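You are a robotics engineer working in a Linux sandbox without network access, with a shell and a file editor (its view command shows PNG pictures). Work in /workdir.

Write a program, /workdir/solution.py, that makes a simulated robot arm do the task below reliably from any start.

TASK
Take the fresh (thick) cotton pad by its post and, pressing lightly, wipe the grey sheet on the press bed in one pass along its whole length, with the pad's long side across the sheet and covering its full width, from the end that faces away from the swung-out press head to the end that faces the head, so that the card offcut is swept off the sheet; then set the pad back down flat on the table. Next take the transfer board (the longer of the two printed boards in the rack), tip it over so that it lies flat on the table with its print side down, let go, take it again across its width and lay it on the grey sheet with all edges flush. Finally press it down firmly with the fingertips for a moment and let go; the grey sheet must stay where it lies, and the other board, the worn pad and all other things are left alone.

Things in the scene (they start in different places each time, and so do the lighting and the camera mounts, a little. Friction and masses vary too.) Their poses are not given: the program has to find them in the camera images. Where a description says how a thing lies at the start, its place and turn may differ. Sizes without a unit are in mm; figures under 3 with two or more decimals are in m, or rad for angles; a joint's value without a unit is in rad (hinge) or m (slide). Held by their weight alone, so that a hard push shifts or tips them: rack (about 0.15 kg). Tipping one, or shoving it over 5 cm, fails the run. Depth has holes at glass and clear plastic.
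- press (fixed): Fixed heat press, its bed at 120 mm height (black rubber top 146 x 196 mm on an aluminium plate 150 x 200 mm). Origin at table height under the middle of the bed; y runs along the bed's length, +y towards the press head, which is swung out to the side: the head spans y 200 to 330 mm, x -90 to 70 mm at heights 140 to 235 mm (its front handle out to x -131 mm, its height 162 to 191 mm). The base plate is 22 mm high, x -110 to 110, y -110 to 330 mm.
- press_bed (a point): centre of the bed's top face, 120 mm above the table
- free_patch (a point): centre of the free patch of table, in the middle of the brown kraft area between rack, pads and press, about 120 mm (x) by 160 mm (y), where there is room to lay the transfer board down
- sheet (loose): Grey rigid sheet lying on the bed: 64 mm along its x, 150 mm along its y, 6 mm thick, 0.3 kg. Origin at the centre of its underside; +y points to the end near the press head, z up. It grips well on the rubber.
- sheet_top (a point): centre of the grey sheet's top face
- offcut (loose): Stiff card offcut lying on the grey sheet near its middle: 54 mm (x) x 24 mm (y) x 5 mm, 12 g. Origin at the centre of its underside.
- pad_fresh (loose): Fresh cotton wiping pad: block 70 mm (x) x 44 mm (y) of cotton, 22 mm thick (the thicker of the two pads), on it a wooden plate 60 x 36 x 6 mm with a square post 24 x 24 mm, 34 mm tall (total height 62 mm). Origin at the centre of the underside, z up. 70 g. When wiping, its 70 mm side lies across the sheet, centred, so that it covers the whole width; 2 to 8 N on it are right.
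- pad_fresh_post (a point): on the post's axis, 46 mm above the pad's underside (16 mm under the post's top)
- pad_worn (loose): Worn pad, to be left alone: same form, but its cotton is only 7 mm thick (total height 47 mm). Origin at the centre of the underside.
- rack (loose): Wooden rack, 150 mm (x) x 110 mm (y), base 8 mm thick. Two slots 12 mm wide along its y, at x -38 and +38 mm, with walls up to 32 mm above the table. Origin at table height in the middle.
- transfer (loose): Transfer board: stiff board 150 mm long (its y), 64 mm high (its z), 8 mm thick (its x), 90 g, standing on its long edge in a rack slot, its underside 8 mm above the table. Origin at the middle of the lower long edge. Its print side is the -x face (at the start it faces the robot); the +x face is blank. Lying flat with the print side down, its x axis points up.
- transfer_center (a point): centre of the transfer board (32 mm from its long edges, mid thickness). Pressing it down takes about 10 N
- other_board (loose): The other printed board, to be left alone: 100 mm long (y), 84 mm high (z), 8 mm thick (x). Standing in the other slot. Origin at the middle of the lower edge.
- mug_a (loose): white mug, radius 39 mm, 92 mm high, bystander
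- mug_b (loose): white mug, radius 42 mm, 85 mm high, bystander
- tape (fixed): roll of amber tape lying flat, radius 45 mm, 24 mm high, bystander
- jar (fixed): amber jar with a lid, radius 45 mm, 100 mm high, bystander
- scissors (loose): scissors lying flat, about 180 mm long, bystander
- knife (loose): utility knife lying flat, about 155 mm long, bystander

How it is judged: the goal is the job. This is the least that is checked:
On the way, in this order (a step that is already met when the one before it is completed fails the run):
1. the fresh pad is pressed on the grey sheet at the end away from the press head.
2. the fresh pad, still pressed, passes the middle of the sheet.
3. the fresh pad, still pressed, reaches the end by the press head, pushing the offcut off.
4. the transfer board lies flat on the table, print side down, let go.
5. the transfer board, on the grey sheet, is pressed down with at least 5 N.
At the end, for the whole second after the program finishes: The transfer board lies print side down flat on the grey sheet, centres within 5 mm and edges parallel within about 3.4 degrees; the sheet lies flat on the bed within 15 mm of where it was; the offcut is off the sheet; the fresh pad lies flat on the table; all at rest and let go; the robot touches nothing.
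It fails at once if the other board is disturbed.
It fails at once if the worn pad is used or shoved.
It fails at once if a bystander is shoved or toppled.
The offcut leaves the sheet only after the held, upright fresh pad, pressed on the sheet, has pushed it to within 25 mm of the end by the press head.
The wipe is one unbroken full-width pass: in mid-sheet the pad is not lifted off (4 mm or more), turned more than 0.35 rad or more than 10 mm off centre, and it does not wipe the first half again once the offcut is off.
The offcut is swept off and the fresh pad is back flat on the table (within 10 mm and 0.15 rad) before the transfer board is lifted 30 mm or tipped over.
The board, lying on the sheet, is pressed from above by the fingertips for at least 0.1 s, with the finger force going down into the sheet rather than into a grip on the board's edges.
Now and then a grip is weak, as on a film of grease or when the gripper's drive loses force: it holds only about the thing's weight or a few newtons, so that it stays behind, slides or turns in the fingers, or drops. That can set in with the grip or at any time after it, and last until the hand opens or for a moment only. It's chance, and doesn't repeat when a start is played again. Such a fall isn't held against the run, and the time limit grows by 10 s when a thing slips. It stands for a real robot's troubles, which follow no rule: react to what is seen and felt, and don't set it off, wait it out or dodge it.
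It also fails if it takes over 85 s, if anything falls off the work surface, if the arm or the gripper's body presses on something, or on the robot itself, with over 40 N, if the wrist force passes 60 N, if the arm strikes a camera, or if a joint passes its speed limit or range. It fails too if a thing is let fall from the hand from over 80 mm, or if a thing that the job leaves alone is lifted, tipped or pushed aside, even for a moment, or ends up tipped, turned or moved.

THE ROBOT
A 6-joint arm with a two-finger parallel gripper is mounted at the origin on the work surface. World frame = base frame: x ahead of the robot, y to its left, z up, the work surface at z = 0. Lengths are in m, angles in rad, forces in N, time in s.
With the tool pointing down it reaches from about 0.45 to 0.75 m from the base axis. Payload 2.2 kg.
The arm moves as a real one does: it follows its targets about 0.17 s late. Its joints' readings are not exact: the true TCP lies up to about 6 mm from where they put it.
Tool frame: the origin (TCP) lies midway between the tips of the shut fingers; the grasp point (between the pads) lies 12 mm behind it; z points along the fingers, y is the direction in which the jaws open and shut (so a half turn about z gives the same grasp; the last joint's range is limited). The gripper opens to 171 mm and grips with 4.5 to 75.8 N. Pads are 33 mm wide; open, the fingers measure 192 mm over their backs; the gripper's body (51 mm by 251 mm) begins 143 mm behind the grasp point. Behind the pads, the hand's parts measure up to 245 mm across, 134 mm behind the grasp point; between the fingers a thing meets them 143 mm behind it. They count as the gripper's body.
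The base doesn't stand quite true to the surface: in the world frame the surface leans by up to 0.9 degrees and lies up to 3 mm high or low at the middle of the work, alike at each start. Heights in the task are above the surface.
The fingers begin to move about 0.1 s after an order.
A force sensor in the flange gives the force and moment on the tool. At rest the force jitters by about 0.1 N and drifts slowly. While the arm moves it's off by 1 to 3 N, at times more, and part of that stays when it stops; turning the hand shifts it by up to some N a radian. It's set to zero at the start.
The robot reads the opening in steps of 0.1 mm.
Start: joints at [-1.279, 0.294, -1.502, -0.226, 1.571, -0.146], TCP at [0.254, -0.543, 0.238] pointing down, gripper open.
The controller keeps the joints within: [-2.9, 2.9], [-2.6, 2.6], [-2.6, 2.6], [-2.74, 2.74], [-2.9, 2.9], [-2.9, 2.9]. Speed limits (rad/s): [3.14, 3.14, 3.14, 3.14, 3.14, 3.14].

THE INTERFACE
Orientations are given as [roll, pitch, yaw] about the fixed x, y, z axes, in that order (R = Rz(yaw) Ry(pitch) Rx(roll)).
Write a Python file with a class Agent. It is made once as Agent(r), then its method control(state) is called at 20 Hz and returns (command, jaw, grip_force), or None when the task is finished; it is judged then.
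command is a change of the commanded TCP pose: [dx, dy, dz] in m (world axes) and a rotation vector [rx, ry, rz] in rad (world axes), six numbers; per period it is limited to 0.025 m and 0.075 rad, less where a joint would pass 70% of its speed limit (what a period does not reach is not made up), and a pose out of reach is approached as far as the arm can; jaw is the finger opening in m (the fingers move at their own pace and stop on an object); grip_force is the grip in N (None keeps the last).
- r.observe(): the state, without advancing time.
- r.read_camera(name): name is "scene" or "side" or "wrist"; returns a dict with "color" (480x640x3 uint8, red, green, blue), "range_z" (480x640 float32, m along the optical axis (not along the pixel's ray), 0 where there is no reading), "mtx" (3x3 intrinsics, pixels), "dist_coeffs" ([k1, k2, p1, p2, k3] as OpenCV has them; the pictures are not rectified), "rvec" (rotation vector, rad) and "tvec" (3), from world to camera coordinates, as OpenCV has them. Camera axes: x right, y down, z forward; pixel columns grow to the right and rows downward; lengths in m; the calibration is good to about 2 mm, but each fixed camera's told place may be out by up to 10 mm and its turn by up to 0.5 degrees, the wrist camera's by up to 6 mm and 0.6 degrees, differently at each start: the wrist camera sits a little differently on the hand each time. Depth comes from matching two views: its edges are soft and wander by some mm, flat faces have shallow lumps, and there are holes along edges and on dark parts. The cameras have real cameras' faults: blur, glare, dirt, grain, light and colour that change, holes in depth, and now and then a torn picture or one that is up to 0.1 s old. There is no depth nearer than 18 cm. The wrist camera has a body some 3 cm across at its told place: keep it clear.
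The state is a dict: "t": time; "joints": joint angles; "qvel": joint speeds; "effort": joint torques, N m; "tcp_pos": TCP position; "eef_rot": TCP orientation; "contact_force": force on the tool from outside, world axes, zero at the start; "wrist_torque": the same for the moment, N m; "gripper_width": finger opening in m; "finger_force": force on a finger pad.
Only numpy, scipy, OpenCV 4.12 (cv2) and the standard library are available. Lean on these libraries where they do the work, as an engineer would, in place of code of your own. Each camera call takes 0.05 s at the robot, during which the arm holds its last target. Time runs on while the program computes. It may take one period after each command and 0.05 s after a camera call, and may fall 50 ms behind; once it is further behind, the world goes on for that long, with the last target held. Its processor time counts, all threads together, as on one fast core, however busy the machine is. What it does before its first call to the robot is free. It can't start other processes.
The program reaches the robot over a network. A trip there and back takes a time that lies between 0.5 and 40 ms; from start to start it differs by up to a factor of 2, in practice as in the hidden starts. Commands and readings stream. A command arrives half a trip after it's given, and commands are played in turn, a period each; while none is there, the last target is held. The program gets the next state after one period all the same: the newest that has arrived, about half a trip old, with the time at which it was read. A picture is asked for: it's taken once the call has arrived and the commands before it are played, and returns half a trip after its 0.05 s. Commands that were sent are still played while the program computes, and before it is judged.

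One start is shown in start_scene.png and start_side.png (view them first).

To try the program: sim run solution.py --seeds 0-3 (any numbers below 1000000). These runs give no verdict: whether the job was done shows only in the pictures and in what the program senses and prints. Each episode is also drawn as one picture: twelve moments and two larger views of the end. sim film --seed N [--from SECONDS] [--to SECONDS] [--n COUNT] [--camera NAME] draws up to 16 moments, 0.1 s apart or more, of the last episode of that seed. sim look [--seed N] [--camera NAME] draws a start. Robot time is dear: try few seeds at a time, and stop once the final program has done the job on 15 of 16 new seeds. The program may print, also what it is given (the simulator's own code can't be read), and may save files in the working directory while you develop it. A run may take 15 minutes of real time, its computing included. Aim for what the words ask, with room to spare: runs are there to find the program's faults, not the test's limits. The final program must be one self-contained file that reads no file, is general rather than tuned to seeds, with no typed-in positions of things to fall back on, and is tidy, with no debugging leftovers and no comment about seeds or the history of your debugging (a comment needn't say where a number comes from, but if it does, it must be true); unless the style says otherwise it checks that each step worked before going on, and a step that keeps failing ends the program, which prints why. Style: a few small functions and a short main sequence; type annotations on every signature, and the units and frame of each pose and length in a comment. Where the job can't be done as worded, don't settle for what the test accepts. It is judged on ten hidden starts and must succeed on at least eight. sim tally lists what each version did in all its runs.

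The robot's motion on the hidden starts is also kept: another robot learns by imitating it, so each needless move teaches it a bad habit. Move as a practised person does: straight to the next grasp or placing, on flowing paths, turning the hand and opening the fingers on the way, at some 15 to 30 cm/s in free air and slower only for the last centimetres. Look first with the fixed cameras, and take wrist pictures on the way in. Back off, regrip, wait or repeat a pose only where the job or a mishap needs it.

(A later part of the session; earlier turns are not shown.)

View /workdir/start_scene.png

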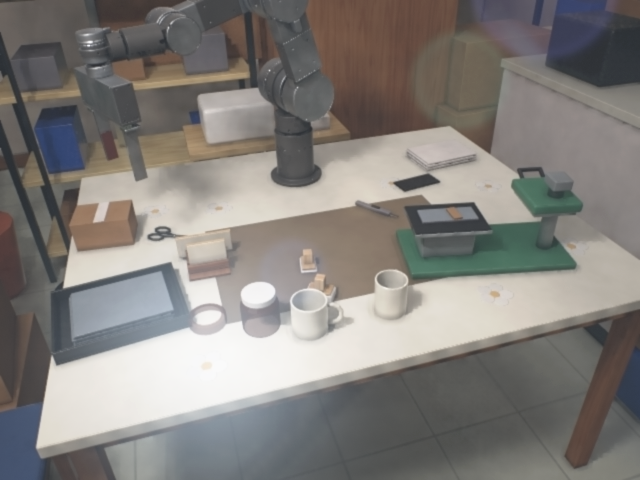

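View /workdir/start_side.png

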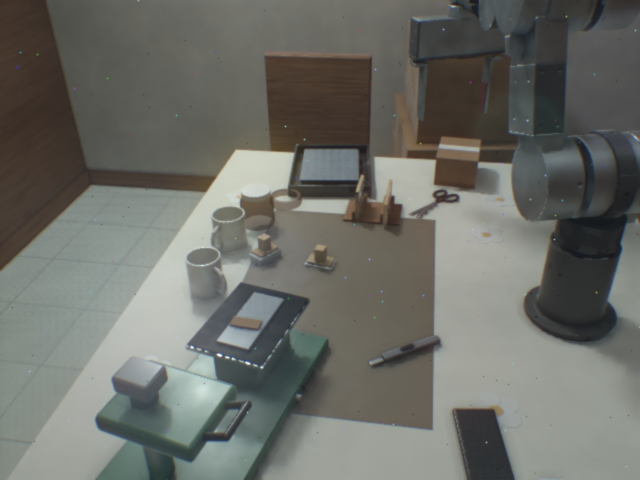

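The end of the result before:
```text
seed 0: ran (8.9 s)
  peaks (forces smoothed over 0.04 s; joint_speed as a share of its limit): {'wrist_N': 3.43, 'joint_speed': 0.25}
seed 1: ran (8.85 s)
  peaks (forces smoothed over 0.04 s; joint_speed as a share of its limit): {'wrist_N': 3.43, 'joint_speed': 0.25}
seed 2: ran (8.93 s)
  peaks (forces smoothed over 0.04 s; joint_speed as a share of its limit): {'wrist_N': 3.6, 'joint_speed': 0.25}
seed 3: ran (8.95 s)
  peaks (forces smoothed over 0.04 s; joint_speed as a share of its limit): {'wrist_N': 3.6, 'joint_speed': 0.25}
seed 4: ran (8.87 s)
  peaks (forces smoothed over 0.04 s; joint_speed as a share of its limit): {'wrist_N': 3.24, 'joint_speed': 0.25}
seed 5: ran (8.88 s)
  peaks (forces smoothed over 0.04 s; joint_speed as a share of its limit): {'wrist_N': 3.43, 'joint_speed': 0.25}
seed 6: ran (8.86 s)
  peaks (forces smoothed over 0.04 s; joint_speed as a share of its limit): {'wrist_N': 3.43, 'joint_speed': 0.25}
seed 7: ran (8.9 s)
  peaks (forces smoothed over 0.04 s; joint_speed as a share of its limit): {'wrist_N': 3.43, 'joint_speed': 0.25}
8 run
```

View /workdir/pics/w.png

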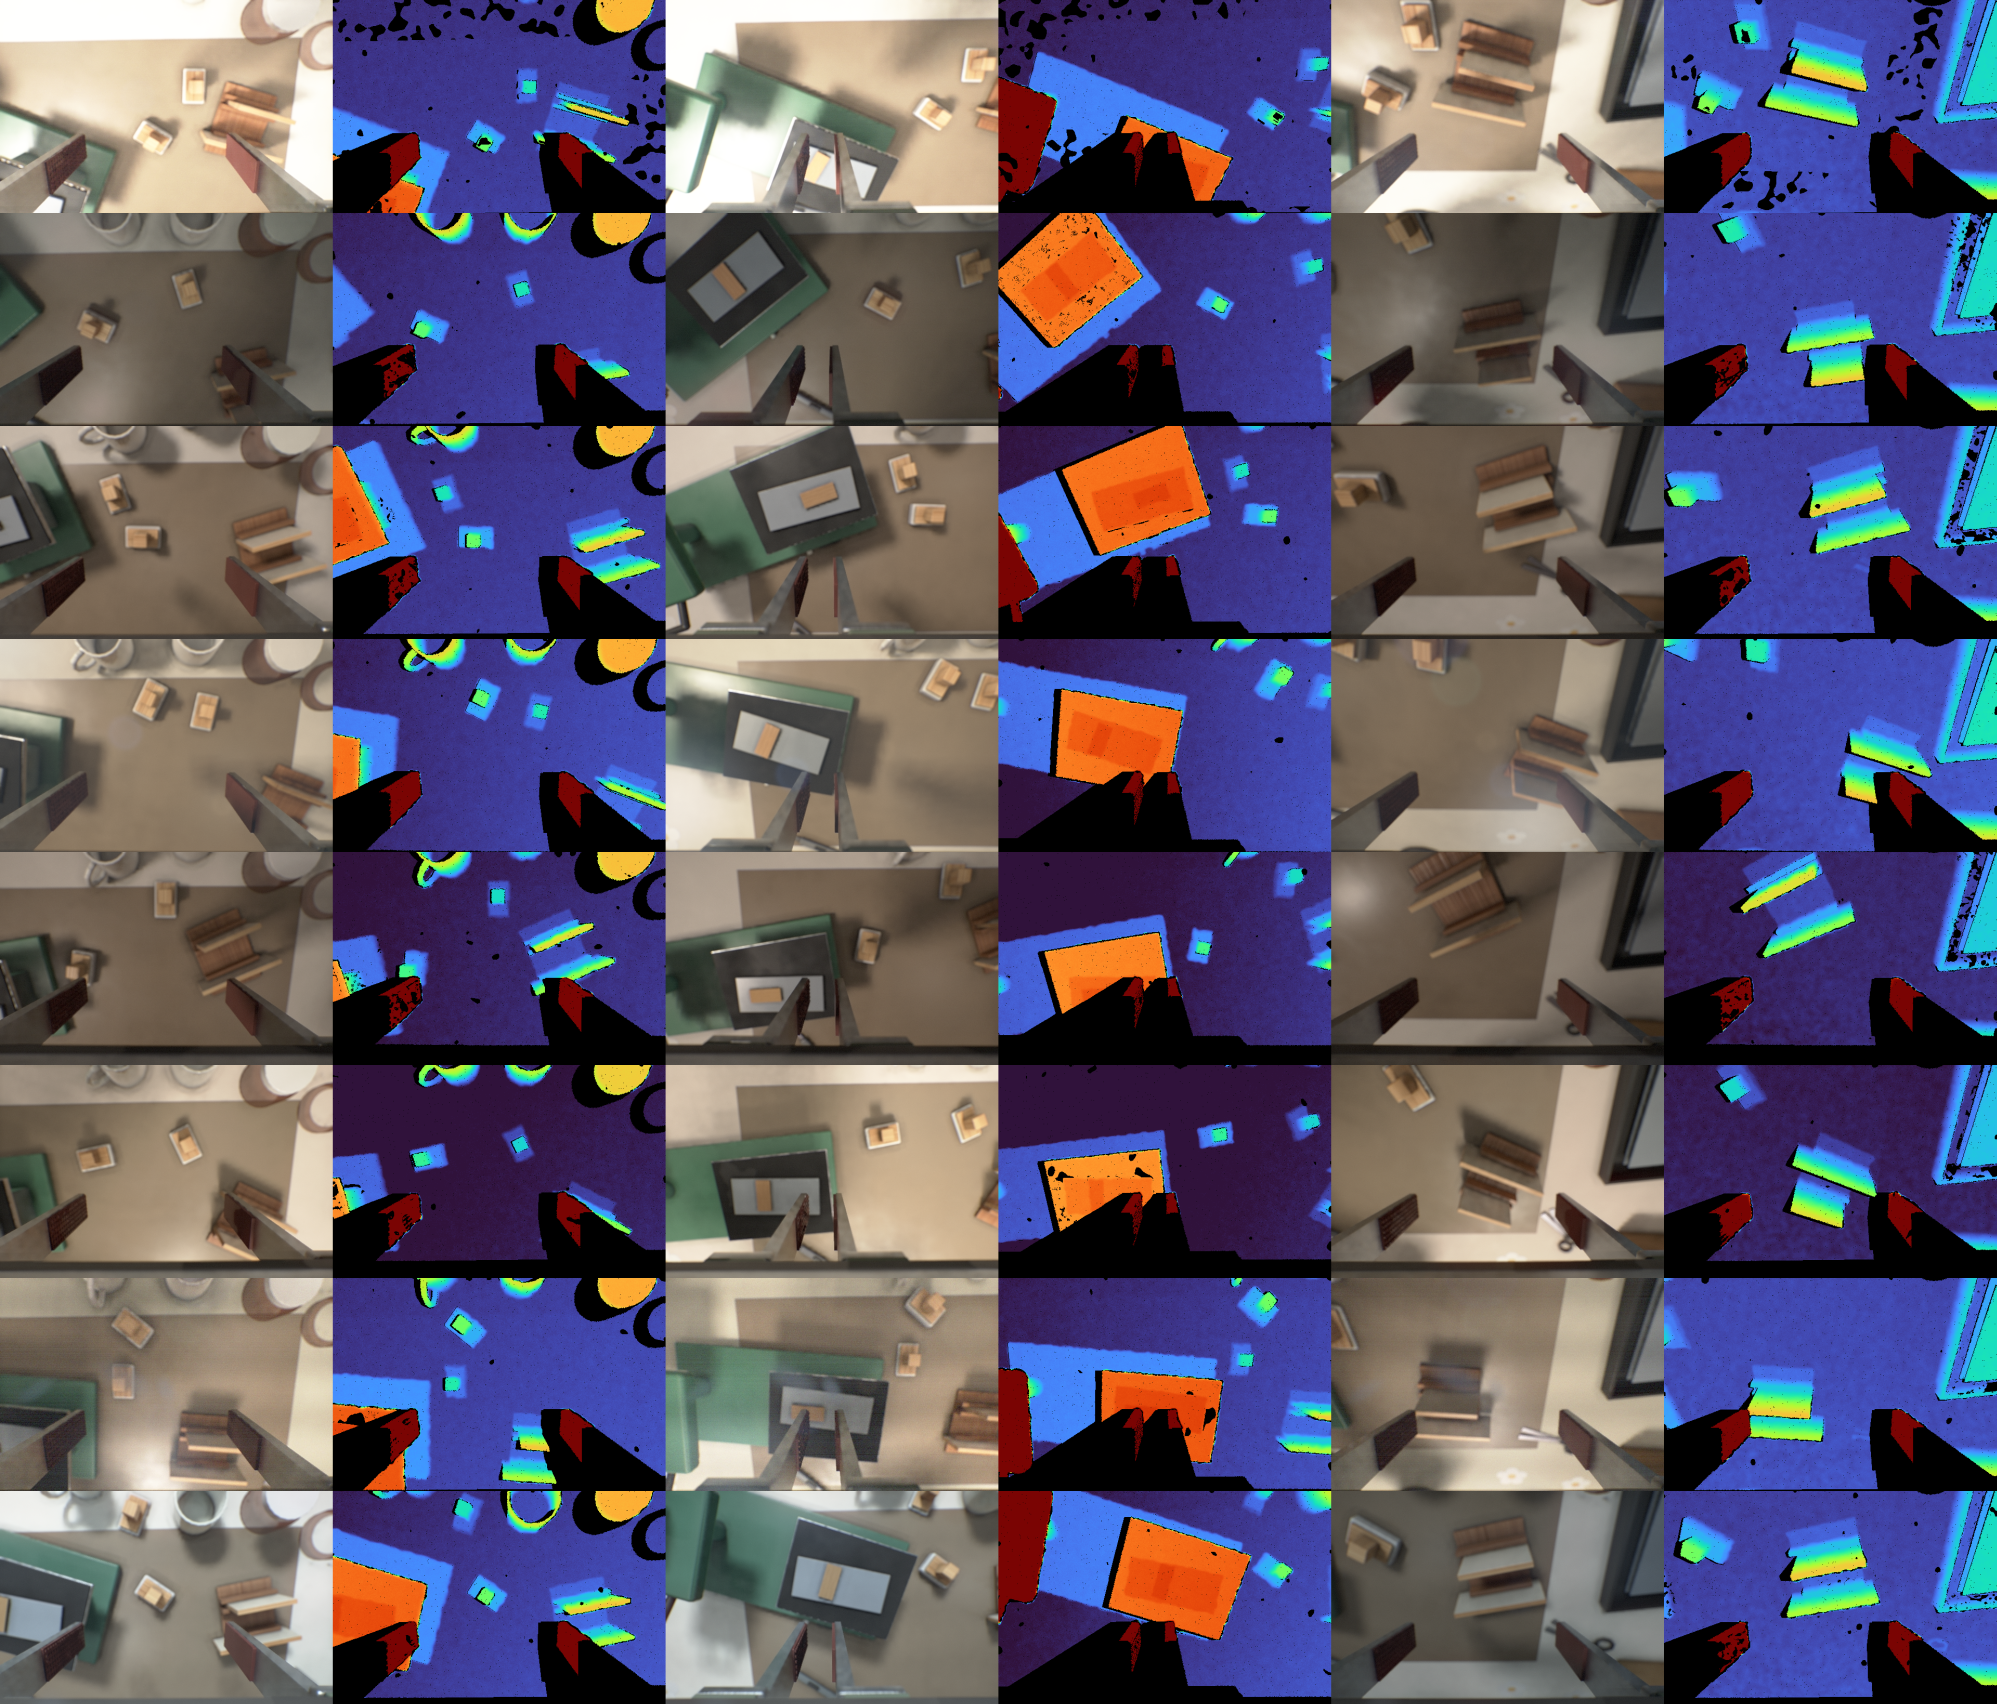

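```bash
cd /workdir; cat > dev/perc.py <<'E'
from typing import Any, Callable, Generator, NamedTuple, Optional, Sequence
import cv2
import numpy as np
from scipy import ndimage
from scipy.spatial.transform import Rotation

Array = np.ndarray
POST_TOP, COTTON_TOP, PLATE_TOP = 0.062, 0.022, 0.028
POST, COTTON = (0.024, 0.024), (0.070, 0.044)
BOARD, BOARD_EDGE, THICKNESS = (0.064, 0.150), (0.008, 0.150), 0.008
RACK_TOP, BED_TOP, SHEET_TOP = 0.072, 0.120, 0.126
MAP_LOW, MAP_SHAPE, MAP_CELL = np.array([0.25, -0.50]), (130, 230), 0.005

def wrap(angle, period):
    return (angle + period / 2) % period - period / 2

def axes(yaw):
    return np.array([[np.cos(yaw), np.sin(yaw)], [-np.sin(yaw), np.cos(yaw)]])

class View:
    def __init__(self, shot, fix=np.eye(4)):
        self.k = shot["mtx"]
        grid, _ = cv2.initUndistortRectifyMap(self.k, shot["dist_coeffs"], None, self.k, (640, 480), cv2.CV_32FC2)
        self.grey = cv2.remap(cv2.cvtColor(shot["color"], cv2.COLOR_RGB2GRAY), grid, None, cv2.INTER_LINEAR).astype(np.float32)
        depth = cv2.remap(shot["range_z"], grid, None, cv2.INTER_NEAREST)
        depth[depth == 0] = np.nan
        told = np.eye(4)
        told[:3] = np.c_[cv2.Rodrigues(shot["rvec"])[0], shot["tvec"]]
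        self.to_camera = fix @ told
        u = ((np.arange(640) - self.k[0, 2]) / self.k[0, 0]).astype(np.float32)
        v = ((np.arange(480) - self.k[1, 2]) / self.k[1, 1]).astype(np.float32)
        self.points = cv2.transform(cv2.merge([depth * u, depth * v[:, None], depth]), np.linalg.inv(self.to_camera)[:3])
        self.table = fit_table(self.points[::6, ::6].reshape(-1, 3))
        self.height = cv2.transform(self.points, np.array([[-self.table[0], -self.table[1], 1, -self.table[2]]]))

    def plan(self, image, level, centre, yaw, shape, cell):
        step = axes(yaw)[::-1].T * cell
        xy = np.c_[step, centre[:2] - step @ (np.array(shape[::-1]) - 1) / 2]
        one = np.array([0, 0, 1.0])
        to_image = self.k @ self.to_camera[:3] @ np.vstack([xy, self.table @ np.vstack([xy, one]) + level * one, one])
        return cv2.warpPerspective(image, to_image, shape[::-1], flags=cv2.INTER_LINEAR | cv2.WARP_INVERSE_MAP)

    def at_level(self, level, tolerance, above=None):
        below = level - self.height
        return np.where(below > -(above or 2*tolerance), np.clip(1.5 - 1.5 * below / tolerance, -1, 1), 0).astype(np.float32)

def fit_table(points):
    points = points[(np.abs(points[:, 2]) < 0.03) & (np.hypot(points[:, 0] - 0.5, points[:, 1]) < 0.55)]
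    basis, z = np.c_[points[:, :2], np.ones(len(points))], points[:, 2]
    plane = np.array([0, 0, np.percentile(z, 30)])
    for band in (0.008, 0.005, 0.003, 0.002):
        near = np.abs(z - basis @ plane) < band
        plane = np.linalg.lstsq(basis[near], z[near], rcond=None)[0]
    return plane

def match(view, evidence, level, size, centre, reach, yaws, cell, band):
    inner = 2 * np.round(np.array(size) / cell / 2).astype(int)
    rim, span = round(band / cell), round(reach / cell)
    shape = tuple(inner + 2 * (rim + span))
    best = (-np.inf, None)
    for yaw in yaws:
        total = cv2.integral(view.plan(evidence, level, centre, yaw, shape, cell))
        def box(grow):
            (a, b), (c, d), n = [rim - grow] * 2, inner + rim + grow, 2 * span + 1
            return total[c:c + n, d:d + n] - total[a:a + n, d:d + n] - total[c:c + n, b:b + n] + total[a:a + n, b:b + n]
        core = min(rim, inner.min() // 2)
        score = (2 * box(0) - box(rim) - box(-core)) / (np.prod(inner + 2 * rim) - np.prod(inner - 2 * core))
        score = cv2.GaussianBlur(score, (5, 5), 0.8, borderType=cv2.BORDER_REPLICATE)
        cellat = np.unravel_index(score.argmax(), score.shape)
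        if score[cellat] > best[0]:
            xy = centre[:2] + (np.array(cellat) - span) * cell @ axes(yaw)
            best = score[cellat], np.r_[xy, view.table @ np.r_[xy, 1] + level, yaw]
    return best

def find(view, evidence, level, size, near, reach, turn):
    step = 0.007 / max(size)
    n = int(np.ceil(turn / step))
    score, pose = match(view, evidence, level, size, near, reach, near[3] + step * np.arange(-n, n + 1), 0.002, 0.006)
    _, pose = match(view, evidence, level, size, pose, 0.004, pose[3] + step * np.linspace(-0.75, 0.75, 11), 0.0005, 0.003)
    return score, pose

def finger_offsets(view, st):
    tool = (view.points[::1, ::1].reshape(-1, 3) - st["tcp_pos"]) @ Rotation.from_euler("xyz", st["eef_rot"]).as_matrix()
    tool = tool[tool[:, 2] < 0.015]
    out = []
    for side in (-1, 1):
        p = tool[(tool[:, 1] * side > 0.06) & (tool[:, 2] > -0.05) & (tool[:, 2] < -0.018)]
        front = np.percentile(p[:, 0], 95)
        inner = np.median(p[p[:, 0] < front - 0.006, 1])
        front = np.median(p[((p[:, 1] - inner) * side > 0.002) & (p[:, 0] > front - 0.004), 0])
        q = tool[(np.abs(tool[:, 1] - inner) < 0.001) & (np.abs(tool[:, 0] - front + 0.016) < 0.011)]
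        out.append([front, inner, np.percentile(q[:, 2], 99)])
    return np.array(out)
E
cd dev; cat > t1.py <<'E'
from perc import *
import pickle,glob,time
np.set_printoptions(precision=1,suppress=True,linewidth=200)
fs=sorted(glob.glob('/workdir/data/p2*'))
for f in fs:
    log,pics=pickle.load(open(f,'rb'))
    print('--')
    for i in range(3): print(finger_offsets(View(pics[i][1]['wrist']),pics[i][0]).ravel()*1000)
    for i in range(3,10):
        t=time.time();v=View(pics[i][1]['wrist']);t1=time.time()
        s,p=find(v,v.at_level(.062,.007),.062,POST,np.array([.6,0,0,0]),.25,.78);t2=time.time()
        s2,p2=find(v,v.at_level(.022,.011,.012),.022,COTTON,p,.006,1.57);t3=time.time()
        s3,p3=find(v,v.at_level(.072,.008,.007),.072,BOARD_EDGE,np.array([.55,-.25,0,0]),.17,.7);t4=time.time()
        print(i,v.table*1000,'post %.2f'%s,p*1000,'cot %.2f'%s2,p2*1000,'board %.2f'%s3,p3*1000,np.diff([t,t1,t2,t3,t4])*1000)
E
OMP_NUM_THREADS=1 OPENCV_FOR_THREADS_NUM=1 python3 t1.py
```

```text
--
[ 12.7 -82.2  -9.3  13.1  89.1  -6.4]
[ 12.7 -82.3  -9.1  13.1  89.   -6. ]
[ 12.7 -82.4  -7.8  13.2  89.   -5.8]
3 [-1.7  0.7  0.9] post 0.56 [513.5 -67.1  61.9 962.5] cot 0.51 [ 512.5  -67.7   21.9 1047.5] board 0.63 [ 503.5 -236.1   71.8 -273. ] [ 7.   9.2  4.9 19.2]
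4 [-3.4 -0.7  1. ] post 0.67 [514.2 -67.8  61.3 962.5] cot 0.61 [ 514.6  -68.1   21.3 1017.5] board 0.64 [ 505.2 -237.6   71.4 -273. ] [ 9.   9.7  5.3 19.8]
5 [-4.8 -1.7  1.3] post 0.66 [ 516.7  -67.2   61.  -539.6] cot 0.60 [  515.9   -68.5    21.  -2154.6] board 0.60 [ 506.  -238.4   71.3 -280. ] [ 4.8  9.1  5.3 20.9]
6 [-5.8 -2.3  1.6] post 0.67 [ 517.3  -68.2   60.8 -583.3] cot 0.59 [ 517.4  -68.9   20.8 1016.7] board 0.35 [ 569.5 -280.1   71.  -266. ] [ 4.9  9.3  5.3 20.8]
7 [-6.  -3.   1.6] post 0.52 [ 517.9  -68.1   60.8 -583.3] cot 0.61 [ 517.4  -68.9   20.8 1016.7] board 0.29 [ 578.3 -273.8   71.  -268.3] [ 4.5  9.3  5.3 20.6]
8 [-4.  -7.5 -1.1] post 0.62 [ 520.5  -66.1   59.3 -627.1] cot 0.60 [  520.5   -65.     19.3 -2097.1] board 0.27 [ 470.8  -82.6   69.7 -686. ] [ 5.3  9.5  5.3 20. ]
9 [-4.   4.9  5.2] post 0.47 [ 517.   -69.    64.8 1006.3] cot 0.43 [519.6 -70.5  24.8 981.3] board 0.38 [ 583.1 -254.3   73.6 -280. ] [ 4.7  8.6  5.5 20.4]
--
[ 13.8 -88.1  -8.5  13.9  83.7  -4. ]
[ 13.7 -88.   -8.4  14.3  83.7  -4.4]
[ 13.5 -88.1  -7.9  13.9  83.6  -4.5]
3 [-4.3 -4.5  0.1] post 0.41 [ 559.9   37.2   59.5 -539.6] cot 0.48 [  563.8    43.7    19.4 -2069.6] board 0.64 [ 471.4 -261.    71.2  226.3] [ 7.4  9.   5.2 20.5]
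4 [-5.3 -6.3  0.2] post 0.59 [ 565.    45.    58.9 -379.2] cot 0.52 [ 565.5   44.8   18.9 1105.8] board 0.60 [ 473.3 -262.6   71.3  219.3] [ 4.4  9.   5.3 20.8]
5 [-6.  -7.7  0.4] post 0.61 [ 566.    44.7   58.7 -539.6] cot 0.56 [ 566.3   43.3   18.7 1075.4] board 0.37 [ 491.  -344.6   72.2  186.7] [ 4.9  8.8  5.2 20.7]
6 [-6.2 -8.6  0.6] post 0.65 [ 567.4   44.9   58.6 -495.8] cot 0.60 [ 566.5   44.2   18.7 1104.2] board 0.30 [ 488.2 -326.8   72.3  207.7] [ 4.6  9.3  5.3 20.7]
7 [-6.7 -9.1  0.8] post 0.66 [ 567.1   44.5   58.6 -495.8] cot 0.60 [ 566.5   43.1   18.6 1104.2] board 0.29 [ 714.8 -163.9   69.5 -445.7] [ 4.8  9.4  5.2 20.7]
8 [ -5.4 -13.2   0. ] post 0.72 [ 570.1   48.    58.3 -408.3] cot 0.70 [ 569.6   47.1   18.3 1076.7] board 0.27 [540.3 -52.2  69.8 660.3] [ 4.3  9.1  5.3 19.8]
9 [-4.6 -0.6  3.1] post 0.42 [ 455.3 -198.    63.1  291.7] cot 0.12 [ 443.5 -201.8   23.1 -383.3] board 0.39 [ 472.8 -262.7   73.1  219.3] [ 4.6  8.8  5.1 19.9]
--
[ 16.2 -84.2  -8.8  15.9  87.9  -5.6]
[ 16.4 -84.4  -7.4  15.5  88.   -5.4]
[ 16.4 -84.3 -10.4  15.6  87.9  -5.4]
3 [-3.9 -2.2  0.8] post 0.60 [569.  -49.   60.7   0. ] cot 0.59 [  567.5   -50.     20.7 -1600. ] board 0.61 [ 503.3 -311.7   71.5  305.7] [ 4.7  9.3  5.1 20.5]
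4 [-4.9 -4.   0.9] post 0.63 [569.5 -49.   60.2 -43.8] cot 0.67 [ 569.5  -50.    20.2 1541.2] board 0.62 [ 505.2 -312.8   71.6  301. ] [ 4.5  9.   5.1 20.5]
5 [-5.9 -5.2  1.1] post 0.71 [570.5 -50.   60.  -87.5] cot 0.71 [  569.    -50.     20.  -1617.5] board 0.50 [ 514.8 -339.2   71.8  294. ] [ 4.5  9.3  5.1 20.3]
6 [-6.4 -6.   1.3] post 0.69 [570.5 -49.5  60.  -87.5] cot 0.69 [  570.5   -50.     20.  -1587.5] board 0.45 [ 508.6 -318.1   72.   301. ] [ 4.2  9.   5.2 19.2]
7 [-6.8 -6.6  1.5] post 0.71 [571.5 -50.   59.9 -87.5] cot 0.66 [  570.5   -49.9    19.9 -1602.5] board 0.35 [ 582.4 -297.6   71.5  291.7] [ 3.8  7.9  4.3 17.7]
8 [ -5.6 -11.1  -0.1] post 0.70 [574.  -47.5  59.3 -87.5] cot 0.68 [ 573.9  -49.5   19.3 1512.5] board 0.27 [ 522.7  -86.1   70.  -501.7] [ 4.9  8.5  4.8 17.7]
9 [-5.1  0.2  2.9] post 0.52 [572.6 -50.5  62.  -43.8] cot 0.47 [ 572.5  -53.5   22.  1541.2] board 0.45 [ 506.8 -313.4   72.3  301. ] [ 4.8  8.3  4.9 20.1]
--
[ 13.1 -82.1  -6.8  12.1  88.4  -6.2]
[ 12.9 -82.   -5.7  11.8  88.3  -5.3]
[ 12.8 -81.9  -6.3  11.7  88.1  -6.1]
3 [ -4.4 -12.1  -0.6] post 0.59 [ 662.4  -65.2   59.2 -364.6] cot 0.50 [ 663.1  -66.1   19.2 -449.6] board 0.64 [ 482.8 -365.4   73.7 -373.3] [ 4.7  9.3  5.4 20.5]
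4 [ -4.1 -13.8  -0.7] post 0.61 [ 664.4  -65.3   59.5 -379.2] cot 0.56 [ 664.9  -66.7   19.5 -494.2] board 0.60 [ 484.  -366.4   74.4 -373.3] [ 4.5  8.9  5.5 20.9]
5 [ -4.1 -14.8  -0.5] post 0.64 [ 666.3  -65.4   59.7 -422.9] cot 0.59 [ 665.9  -66.3   19.7 -452.9] board 0.53 [ 487.2 -363.9   74.9 -359.3] [ 4.6  9.2  5.5 19.7]
6 [ -4.1 -15.5  -0.4] post 0.65 [ 667.1  -64.7   59.9 -452.1] cot 0.62 [ 667.1  -65.8   19.9 -482.1] board 0.52 [ 497.1 -339.9   74.8 -359.3] [ 4.6  9.2  5.5 21.3]
7 [ -3.7 -15.9  -0.5] post 0.68 [ 667.7  -64.7   60.  -379.2] cot 0.65 [ 667.3  -65.6   20.  -449.2] board 0.51 [ 501.2 -330.8   74.8 -366.3] [ 4.7  9.4  5.6 21.2]
8 [ -2.1 -20.3   0.4] post 0.69 [ 669.5  -60.5   62.2 -466.7] cot 0.57 [ 669.5  -61.7   22.3 -451.7] board 0.28 [556.3 -64.1  72.5 291.7] [ 4.5  9.3  5.7 20.4]
9 [ -2.2 -10.3   0.5] post 0.36 [ 508.  -304.    64.5  802.1] cot 0.12 [ 496.7 -312.4   24.6 1462.1] board 0.40 [ 487.5 -368.4   75.2 -366.3] [ 4.7  9.1  5.4 20.3]
--
[ 21.3 -82.6  -3.3  20.   89.   -2.2]
[ 21.3 -82.4  -3.9  19.6  89.   -1.9]
[ 21.1 -82.3  -2.7  19.7  89.1  -2.6]
3 [-2.8 -8.4 -5.7] post 0.40 [ 583.1 -285.    57.1  452.1] cot 0.18 [ 583.  -271.9   16.9 -877.9] board 0.56 [ 549.1 -229.6   66.7  427. ] [ 4.5  9.3  5.5 21. ]
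4 [-3.2 -9.6 -5.6] post 0.55 [ 556.1   76.3   53.9 -247.9] cot 0.43 [ 558.    75.5   13.9 -162.9] board 0.58 [ 552.  -229.9   66.9  427. ] [ 4.6  9.3  5.5 21.3]
5 [ -3.4 -10.7  -5.5] post 0.60 [ 560.2   76.1   53.8 -247.9] cot 0.41 [ 559.7   76.2   13.8 -162.9] board 0.65 [ 553.8 -230.2   67.1  420. ] [ 4.6  9.6  5.5 20.7]
6 [ -3.4 -11.5  -5.4] post 0.51 [ 560.4   76.6   53.8 -160.4] cot 0.40 [560.6  73.1  13.8 -60.4] board 0.60 [ 554.9 -230.3   67.3  420. ] [ 4.7  8.8  5.3 20. ]
7 [ -3.6 -11.7  -5.2] post 0.43 [  583.9  -290.5    58.1 -1006.3] cot 0.21 [  576.   -292.5    18.1 -1081.2] board 0.42 [ 580.3 -286.4   68.   401.3] [ 4.6  9.2  5.3 21.3]
8 [ -2.  -16.4  -5.5] post 0.68 [ 559.5   78.9   54.1 -247.9] cot 0.64 [ 561.9   78.    14.1 -162.9] board 0.26 [671.7 -52.7  66.  280. ] [ 4.5  9.3  5.5 20.4]
9 [-1.7 -6.5 -6.6] post 0.45 [  578.6  -285.1    56.3 -1093.8] cot 0.20 [ 576.1 -278.6   16.2  281.2] board 0.57 [ 552.2 -229.3   65.9  420. ] [ 4.9  9.3  5.5 21.4]
--
[ 16.7 -84.3  -1.   17.3  88.    0.1]
[ 16.3 -84.2  -0.8  17.4  88.1   1.1]
[ 16.8 -84.2  -2.1  17.2  88.1   0.6]
3 [-5.3 -4.4 -6.9] post 0.39 [ 448.8 -194.9   53.6 -670.8] cot 0.25 [  442.8  -203.     13.6 -2055.8] board 0.64 [ 498.5 -275.6   63.7 -452.7] [ 5.3  9.5  5.  20.9]
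4 [-5.7 -6.6 -7.1] post 0.59 [605.4  46.4  51.1 175. ] cot 0.56 [  604.5    45.2    11.1 -1380. ] board 0.61 [ 500.5 -276.    63.8 -452.7] [ 4.9  9.7  5.5 21.4]
5 [-6.3 -7.8 -6.9] post 0.60 [607.1  46.   50.9  72.9] cot 0.58 [  606.4    44.3    11.  -1382.1] board 0.58 [ 501.9 -276.7   64.1 -434. ] [ 5.1  9.7  5.6 21.4]
6 [-6.8 -9.  -6.6] post 0.62 [607.6  45.4  50.8 131.2] cot 0.66 [  607.1    45.3    10.8 -1368.7] board 0.41 [ 499.  -287.3   64.6 -478.3] [ 4.7  9.9  5.6 21.3]
7 [-7.1 -9.6 -6.4] post 0.65 [607.7  45.6  50.8 204.2] cot 0.69 [  607.2    45.5    10.8 -1365.8] board 0.33 [ 480.9 -324.9   65.3 -459.7] [ 4.6  9.2  5.3 21.1]
8 [ -5.8 -13.9  -7.3] post 0.73 [612.3  47.6  50.4 160.4] cot 0.73 [ 611.9   47.    10.5 1760.4] board 0.27 [609.1 -62.8  62.  298.7] [ 4.4  9.   5.2 19.9]
9 [-5.   0.4 -4.6] post 0.42 [ 521.1 -217.9   54.8 -422.9] cot 0.21 [ 513.5 -221.    14.8 -582.9] board 0.31 [ 499.4 -273.9   64.9 -445.7] [ 4.7  9.1  5.5 20.7]
--
[ 15.  -82.4 -10.2  15.5  89.4  -9.3]
[ 14.6 -82.2 -10.3  15.5  89.2  -8.2]
[ 14.7 -82.5  -9.6  15.4  89.1  -9.4]
3 [-4.5 -3.2  3.2] post 0.44 [682.  -34.2  62.3 466.7] cot 0.55 [681.8 -35.3  22.3 921.7] board 0.59 [ 400.2 -176.2   74.   -86.3] [ 4.6  9.2  5.6 21.8]
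4 [-5.4 -5.1  3.3] post 0.61 [685.2 -32.1  61.7 918.8] cot 0.63 [685.  -33.2  21.7 918.8] board 0.51 [ 402.4 -168.4   73.9  -72.3] [ 4.9  9.4  5.7 21.8]
5 [-6.4 -6.6  3.6] post 0.66 [686.3 -32.4  61.4 918.8] cot 0.68 [686.4 -33.8  21.4 888.7] board 0.41 [ 403.9 -148.    73.9  -72.3] [ 4.6  9.6  5.7 22.1]
6 [-7.1 -7.7  3.9] post 0.69 [687.  -32.2  61.3 743.8] cot 0.69 [686.9 -34.   21.3 898.7] board 0.40 [ 405.8 -137.6   74.1  -58.3] [ 5.  10.1  5.7 21.7]
7 [-6.9 -8.3  3.8] post 0.72 [687.4 -32.6  61.3 918.8] cot 0.70 [687.9 -33.7  21.3 903.7] board 0.40 [ 407.8 -132.2   74.  -100.3] [ 5.   9.3  5.6 21.1]
8 [ -5.5 -12.6   2.6] post 0.71 [691.2 -30.5  61.2 918.8] cot 0.58 [690.2 -31.7  21.2 918.8] board 0.39 [ 413.1 -105.5   73.6  -67.7] [ 4.6  9.6  5.6 20.4]
9 [-5.2 -0.1  5.3] post 0.42 [ 393.8 -236.4   65.3 -175. ] cot 0.18 [ 383.6 -230.1   25.3   10. ] board 0.29 [ 479.2 -195.2   74.8  -65.3] [ 4.8  9.5  5.5 21.2]
--
[ 15.2 -85.   -7.6  15.9  86.2  -7.7]
[ 15.4 -85.1  -7.5  15.6  86.2  -6.4]
[ 15.3 -85.1  -8.   15.8  86.2  -7.7]
3 [-9.  -7.2  3. ] post 0.62 [ 583.   -72.1   60.3 -583.3] cot 0.57 [  582.7   -74.3    20.3 -2168.3] board 0.61 [ 497.1 -266.1   72.4  193.7] [ 4.9  9.8  5.7 21.7]
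4 [-9.5 -9.8  3.1] post 0.71 [ 586.3  -72.5   60.2 -583.3] cot 0.65 [ 585.   -72.8   20.2 1001.7] board 0.62 [ 499.4 -267.2   72.9  200.7] [ 4.4  8.4  4.8 18.9]
5 [ -9.7 -11.7   3.3] post 0.68 [588.  -72.1  60.4 831.2] cot 0.67 [587.3 -72.8  20.4 991.2] board 0.49 [ 500.9 -267.4   73.5  200.7] [ 4.8  9.2  5.9 21. ]
6 [ -9.8 -12.8   3.4] post 0.72 [588.6 -71.3  60.6 831.2] cot 0.66 [ 587.9  -72.6   20.6 1001.2] board 0.35 [ 512.8 -314.5   74.4  186.7] [ 4.6  9.7  5.8 21.5]
7 [ -9.8 -13.7   3.5] post 0.70 [ 588.5  -70.9   60.7 -495.8] cot 0.66 [588.3 -73.1  20.7 959.2] board 0.35 [ 581.6 -280.2   73.6  200.7] [ 5.   9.7  5.6 23. ]
8 [ -8.5 -18.2   3.7] post 0.68 [594.2 -69.4  61.9 831.2] cot 0.58 [592.8 -69.7  21.9 956.2] board 0.28 [482.5 -89.8  73.2 721. ] [ 5.   9.7  5.5 21.3]
9 [-8.4 -3.6  4.7] post 0.54 [ 588.6  -74.5   62.  -583.3] cot 0.51 [588.5 -73.8  22.  916.7] board 0.47 [ 501.5 -267.3   73.4  207.7] [ 5.1  9.8  5.3 20.7]
```

```bash
cd /workdir/dev; cat > t2.py <<'E'
from perc import *
import pickle,glob,time
np.set_printoptions(precision=1,suppress=True,linewidth=200)
fs=sorted(glob.glob('/workdir/data/p2*'))
def cells(p): return tuple(((p[:,:2]-MAP_LOW)/MAP_CELL).astype(int).T)
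def inside(p):
    c=(p[:,:2]-MAP_LOW)/MAP_CELL; return (c>=0).all(1)&(c<MAP_SHAPE).all(1)
def relief(v):
    p=v.points.reshape(-1,3);h=v.height.ravel();m=inside(p)&(h<.26)
    H=np.zeros(MAP_SHAPE,np.float32);np.maximum.at(H,cells(p[m]),h[m]);return H
out=[]
for f in fs:
    log,pics=pickle.load(open(f,'rb'))
    sc,sd=View(pics[0][1]['scene']),View(pics[0][1]['side'])
    t=time.time()
    H=relief(sd)
    def blob(mask):
        lab,n=ndimage.label(ndimage.binary_opening(mask,np.ones((5,5))));k=np.bincount(lab.ravel())[1:].argmax()+1
        return MAP_LOW+(np.array(ndimage.center_of_mass(lab==k))+.5)*MAP_CELL
    bed=blob(abs(H-.122)<.012);head=blob((H>.15)&(H<.24));d=head-bed;yaw=np.arctan2(-d[0],d[1])
    def bright(v,c):
        g=v.plan(v.grey,.126,c,c[3],(60,90),.002);lo,hi=np.percentile(g,[25,80]);return np.clip((2*v.grey-lo-hi)/(hi-lo),-1,1)
    c=np.r_[bed,0,yaw]
    s,p=find(sd,bright(sd,c),.126,BOARD,c,.04,.45)
    print('side',c*1000,'%.2f'%s,p*1000,time.time()-t)
    v=View(pics[8][1]['wrist'])
    s,q=find(v,bright(v,p),.126,BOARD,p,.025,.15);print('  col %.2f'%s,q*1000)
    s,q=find(v,v.at_level(.126,.0045,.008),.126,BOARD,p,.025,.15);print('  dep %.2f'%s,q*1000)
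    a=v.plan(v.grey,.126,q,q[3],(200,400),.0005);b=v.plan(np.nan_to_num(v.height-.115)*1e4,.126,q,q[3],(200,400),.0005)
    im=cv2.cvtColor(np.hstack([a*255/a.max(),b]).clip(0,255).astype(np.uint8),8)
    for o in(0,400): cv2.rectangle(im,(50+o,36),(349+o,163),(0,0,255))
    v=View(pics[7][1]['wrist']);s,pad=find(v,v.at_level(.062,.007),.062,POST,np.array([.62,0,0,0]),.13,.78)
    H2=np.maximum(relief(sc),H)
    hs=[]
    for G in (relief(sc),H):
        g=cv2.applyColorMap((G/.1*255).clip(0,255).astype(np.uint8),cv2.COLORMAP_TURBO)
        big=ndimage.maximum_filter(G,15)
        ring=ndimage.uniform_filter((G>.015)*1.,25)
        for i,j in np.argwhere((G==big)&(G>.025)&(G<.07)&(ring<.2)):
            cv2.circle(g,(j,i),6,(255,255,255));print('     cand',(MAP_LOW+np.array([i,j])*MAP_CELL)*1000,G[i,j]*1000,ring[i,j])
        i,j=cells(pad[None]);cv2.circle(g,(j[0],i[0]),9,(0,0,255));hs.append(cv2.resize(g,(354,200),interpolation=0))
    print('     true',pad*1000)
    out.append(np.hstack([im]+hs))
cv2.imwrite('/workdir/pics/w.png',np.vstack(out))
E
OMP_NUM_THREADS=1 OPENCV_FOR_THREADS_NUM=1 python3 t2.py
```

View /workdir/pics/w.png

```text
side [ 429.2  166.5    0.  -318.5] 0.63 [ 440.6  161.2  111.4 -332.5] 0.03158283233642578
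  col 0.36 [ 438.   156.8  122.  -325.5]
  dep 0.16 [ 439.2  156.3  122.  -320.8]
     cand [255. 365.] 29.912796 0.01759999999999998
     cand [ 435. -180.] 28.5521 0.09920000000000001
     cand [ 620. -150.] 50.466427 0.11519999999999983
     cand [405. -85.] 30.19314 0.062400000000000004
     cand [530.  50.] 35.64009 0.08960000000000035
     cand [ 615. -345.] 26.93843 0.07360000000000019
     cand [ 615. -145.] 48.19745 0.1920000000000002
     cand [670. 170.] 32.090927 0.0752000000000001
     cand [ 825. -290.] 25.740843 0.10080000000000001
     cand [ 880. -300.] 26.422009 0.033600000000000005
     true [518.  -68.4  60.8 962.5]
side [622.7 316.    0.  683.6] 0.64 [620.2 307.2 119.7 604.2] 0.03067779541015625
  col 0.69 [615.9 307.2 118.6 618.2]
  dep 0.57 [616.2 306.8 118.6 611.2]
     cand [425. 330.] 27.475864 0.02240000000000002
     cand [ 610. -290.] 29.810019 0.046399999999999976
     cand [ 615. -245.] 30.504454 0.05120000000000003
     cand [ 655. -230.] 33.68185 0.08960000000000003
     cand [375. 310.] 61.676273 0.1296
     cand [ 475. -400.] 25.324398 0.1552000000000001
     cand [ 485. -295.] 54.34147 0.18880000000000005
     cand [ 640. -130.] 46.5006 0.08639999999999998
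     cand [655.  70.] 28.93444 0.09760000000000012
     cand [705. 105.] 31.505554 0.07519999999999998
     cand [ 765. -470.] 25.947048 0.054400000000000004
     cand [ 790. -380.] 60.132324 0.0464
     cand [790. 185.] 30.429897 0.059199999999999975
     true [ 567.    44.5   58.6 -466.7]
side [616.2 217.5   0.  416.3] 0.66 [606.1 196.6 129.7 243.7] 0.030454635620117188
  col 0.72 [603.7 189.9 120.5 257.7]
  dep 0.54 [603.3 189.2 120.5 250.7]
     cand [355. 305.] 30.730038 0.023999999999999994
     cand [355. 500.] 30.432907 0.027199999999999974
     cand [400. 225.] 30.118898 0.027199999999999957
     cand [415. 165.] 31.80597 0.019199999999999984
     cand [ 635. -240.] 37.765457 0.1503999999999999
     cand [ 710. -135.] 36.50052 0.10239999999999999
     cand [ 820. -365.] 25.872713 0.0432
     cand [ 860. -300.] 25.387484 0.051199999999999996
     true [571.5 -50.   59.9 -87.5]
side [ 569.1  254.5    0.  -100.4] 0.63 [ 573.2  255.7  119.  -312.7] 0.03149986267089844
  col 0.67 [ 554.7  237.5  120.4 -312.7]
  dep 0.60 [ 555.   236.9  120.4 -312.7]
     cand [375. 415.] 47.012737 0.025599999999999984
     cand [655.  65.] 27.858183 0.05120000000000011
     cand [ 660. -150.] 46.341084 0.10880000000000027
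     cand [665.  50.] 33.127853 0.07200000000000017
     cand [685. 195.] 31.889732 0.16320000000000018
     cand [765. 310.] 33.006554 0.06239999999999979
     true [ 668.   -64.6   60.  -379.2]
side [500.8 268.5   0.  243.3] 0.67 [485.5 255.8 123.7  23.9] 0.029492616653442383
  col 0.61 [487.7 243.9 115.5  23.9]
  dep 0.25 [488.8 242.9 115.5  16.9]
     cand [260. 390.] 37.90298 0.006400000000000001
     cand [560.  75.] 53.804707 0.1856000000000001
     cand [655.  55.] 32.025047 0.05600000000000001
     cand [545. 100.] 68.44424 0.11040000000000019
     cand [620.  50.] 27.424862 0.04000000000000008
     cand [695. -90.] 44.081116 0.152
     true [ 561.3   75.6   53.8 -204.2]
side [499.6 274.3   0.  139.5] 0.65 [508.6 256.8 116.2  -7.5] 0.029510498046875
  col 0.63 [506.5 250.3 112.2   6.5]
  dep 0.32 [507.  250.8 112.2  -0.5]
     cand [260. 370.] 36.90823 0.006400000000000017
     cand [285. 215.] 34.94403 0.03040000000000001
     cand [ 310. -285.] 27.730085 0.07999999999999999
     cand [ 615. -310.] 28.559029 0.03680000000000001
     cand [ 635. -230.] 29.548164 0.036799999999999916
     cand [ 640. -135.] 51.24391 0.1696
     cand [445.  45.] 29.415215 0.038400000000000094
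     cand [485.  30.] 27.698278 0.06400000000000002
     cand [ 635. -120.] 41.46859 0.11039999999999991
     cand [ 745. -420.] 37.638657 0.07360000000000001
     true [607.7  46.   50.8 204.2]
side [492.9 187.    0.  -14.6] 0.67 [ 508.3  178.5  128.  -147.6] 0.02949380874633789
  col 0.55 [ 508.1  163.4  123.7 -133.6]
  dep 0.36 [ 509.   162.7  123.7 -133.6]
     cand [260. 140.] 33.14842 0.027200000000000002
     cand [270. 325.] 33.462326 0.044799999999999986
     cand [300. 270.] 52.977764 0.03680000000000003
     cand [595. -15.] 43.78937 0.11040000000000003
     cand [ 405. -100.] 60.521236 0.19680000000000017
     cand [580.  25.] 59.086872 0.12640000000000026
     cand [645. 330.] 34.835274 0.057600000000000255
     true [ 687.7  -32.7   61.3 -670.8]
side [ 585.6  148.7    0.  -206.3] 0.64 [ 578.9  146.   121.3 -206.3] 0.02971196174621582
  col 0.70 [ 571.5  140.4  122.3 -199.3]
  dep 0.59 [ 570.9  139.5  122.3 -206.3]
     cand [350. 490.] 62.37091 0.022399999999999993
     cand [385. 125.] 68.3622 0.03519999999999999
     cand [745. -40.] 48.226524 0.1408
     cand [500. -10.] 35.0737 0.0752000000000001
     cand [515. -75.] 31.496086 0.06399999999999992
     cand [590. -45.] 65.9842 0.08960000000000018
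     cand [ 600. -340.] 52.66977 0.1104000000000001
     cand [ 600. -130.] 27.176992 0.09920000000000012
     cand [665. -85.] 32.387997 0.0943999999999999
     cand [ 790. -470.] 26.21472 0.04
     cand [880. -75.] 30.964262 0.05919999999999996
     true [ 588.6  -71.4   60.7 -495.8]
```

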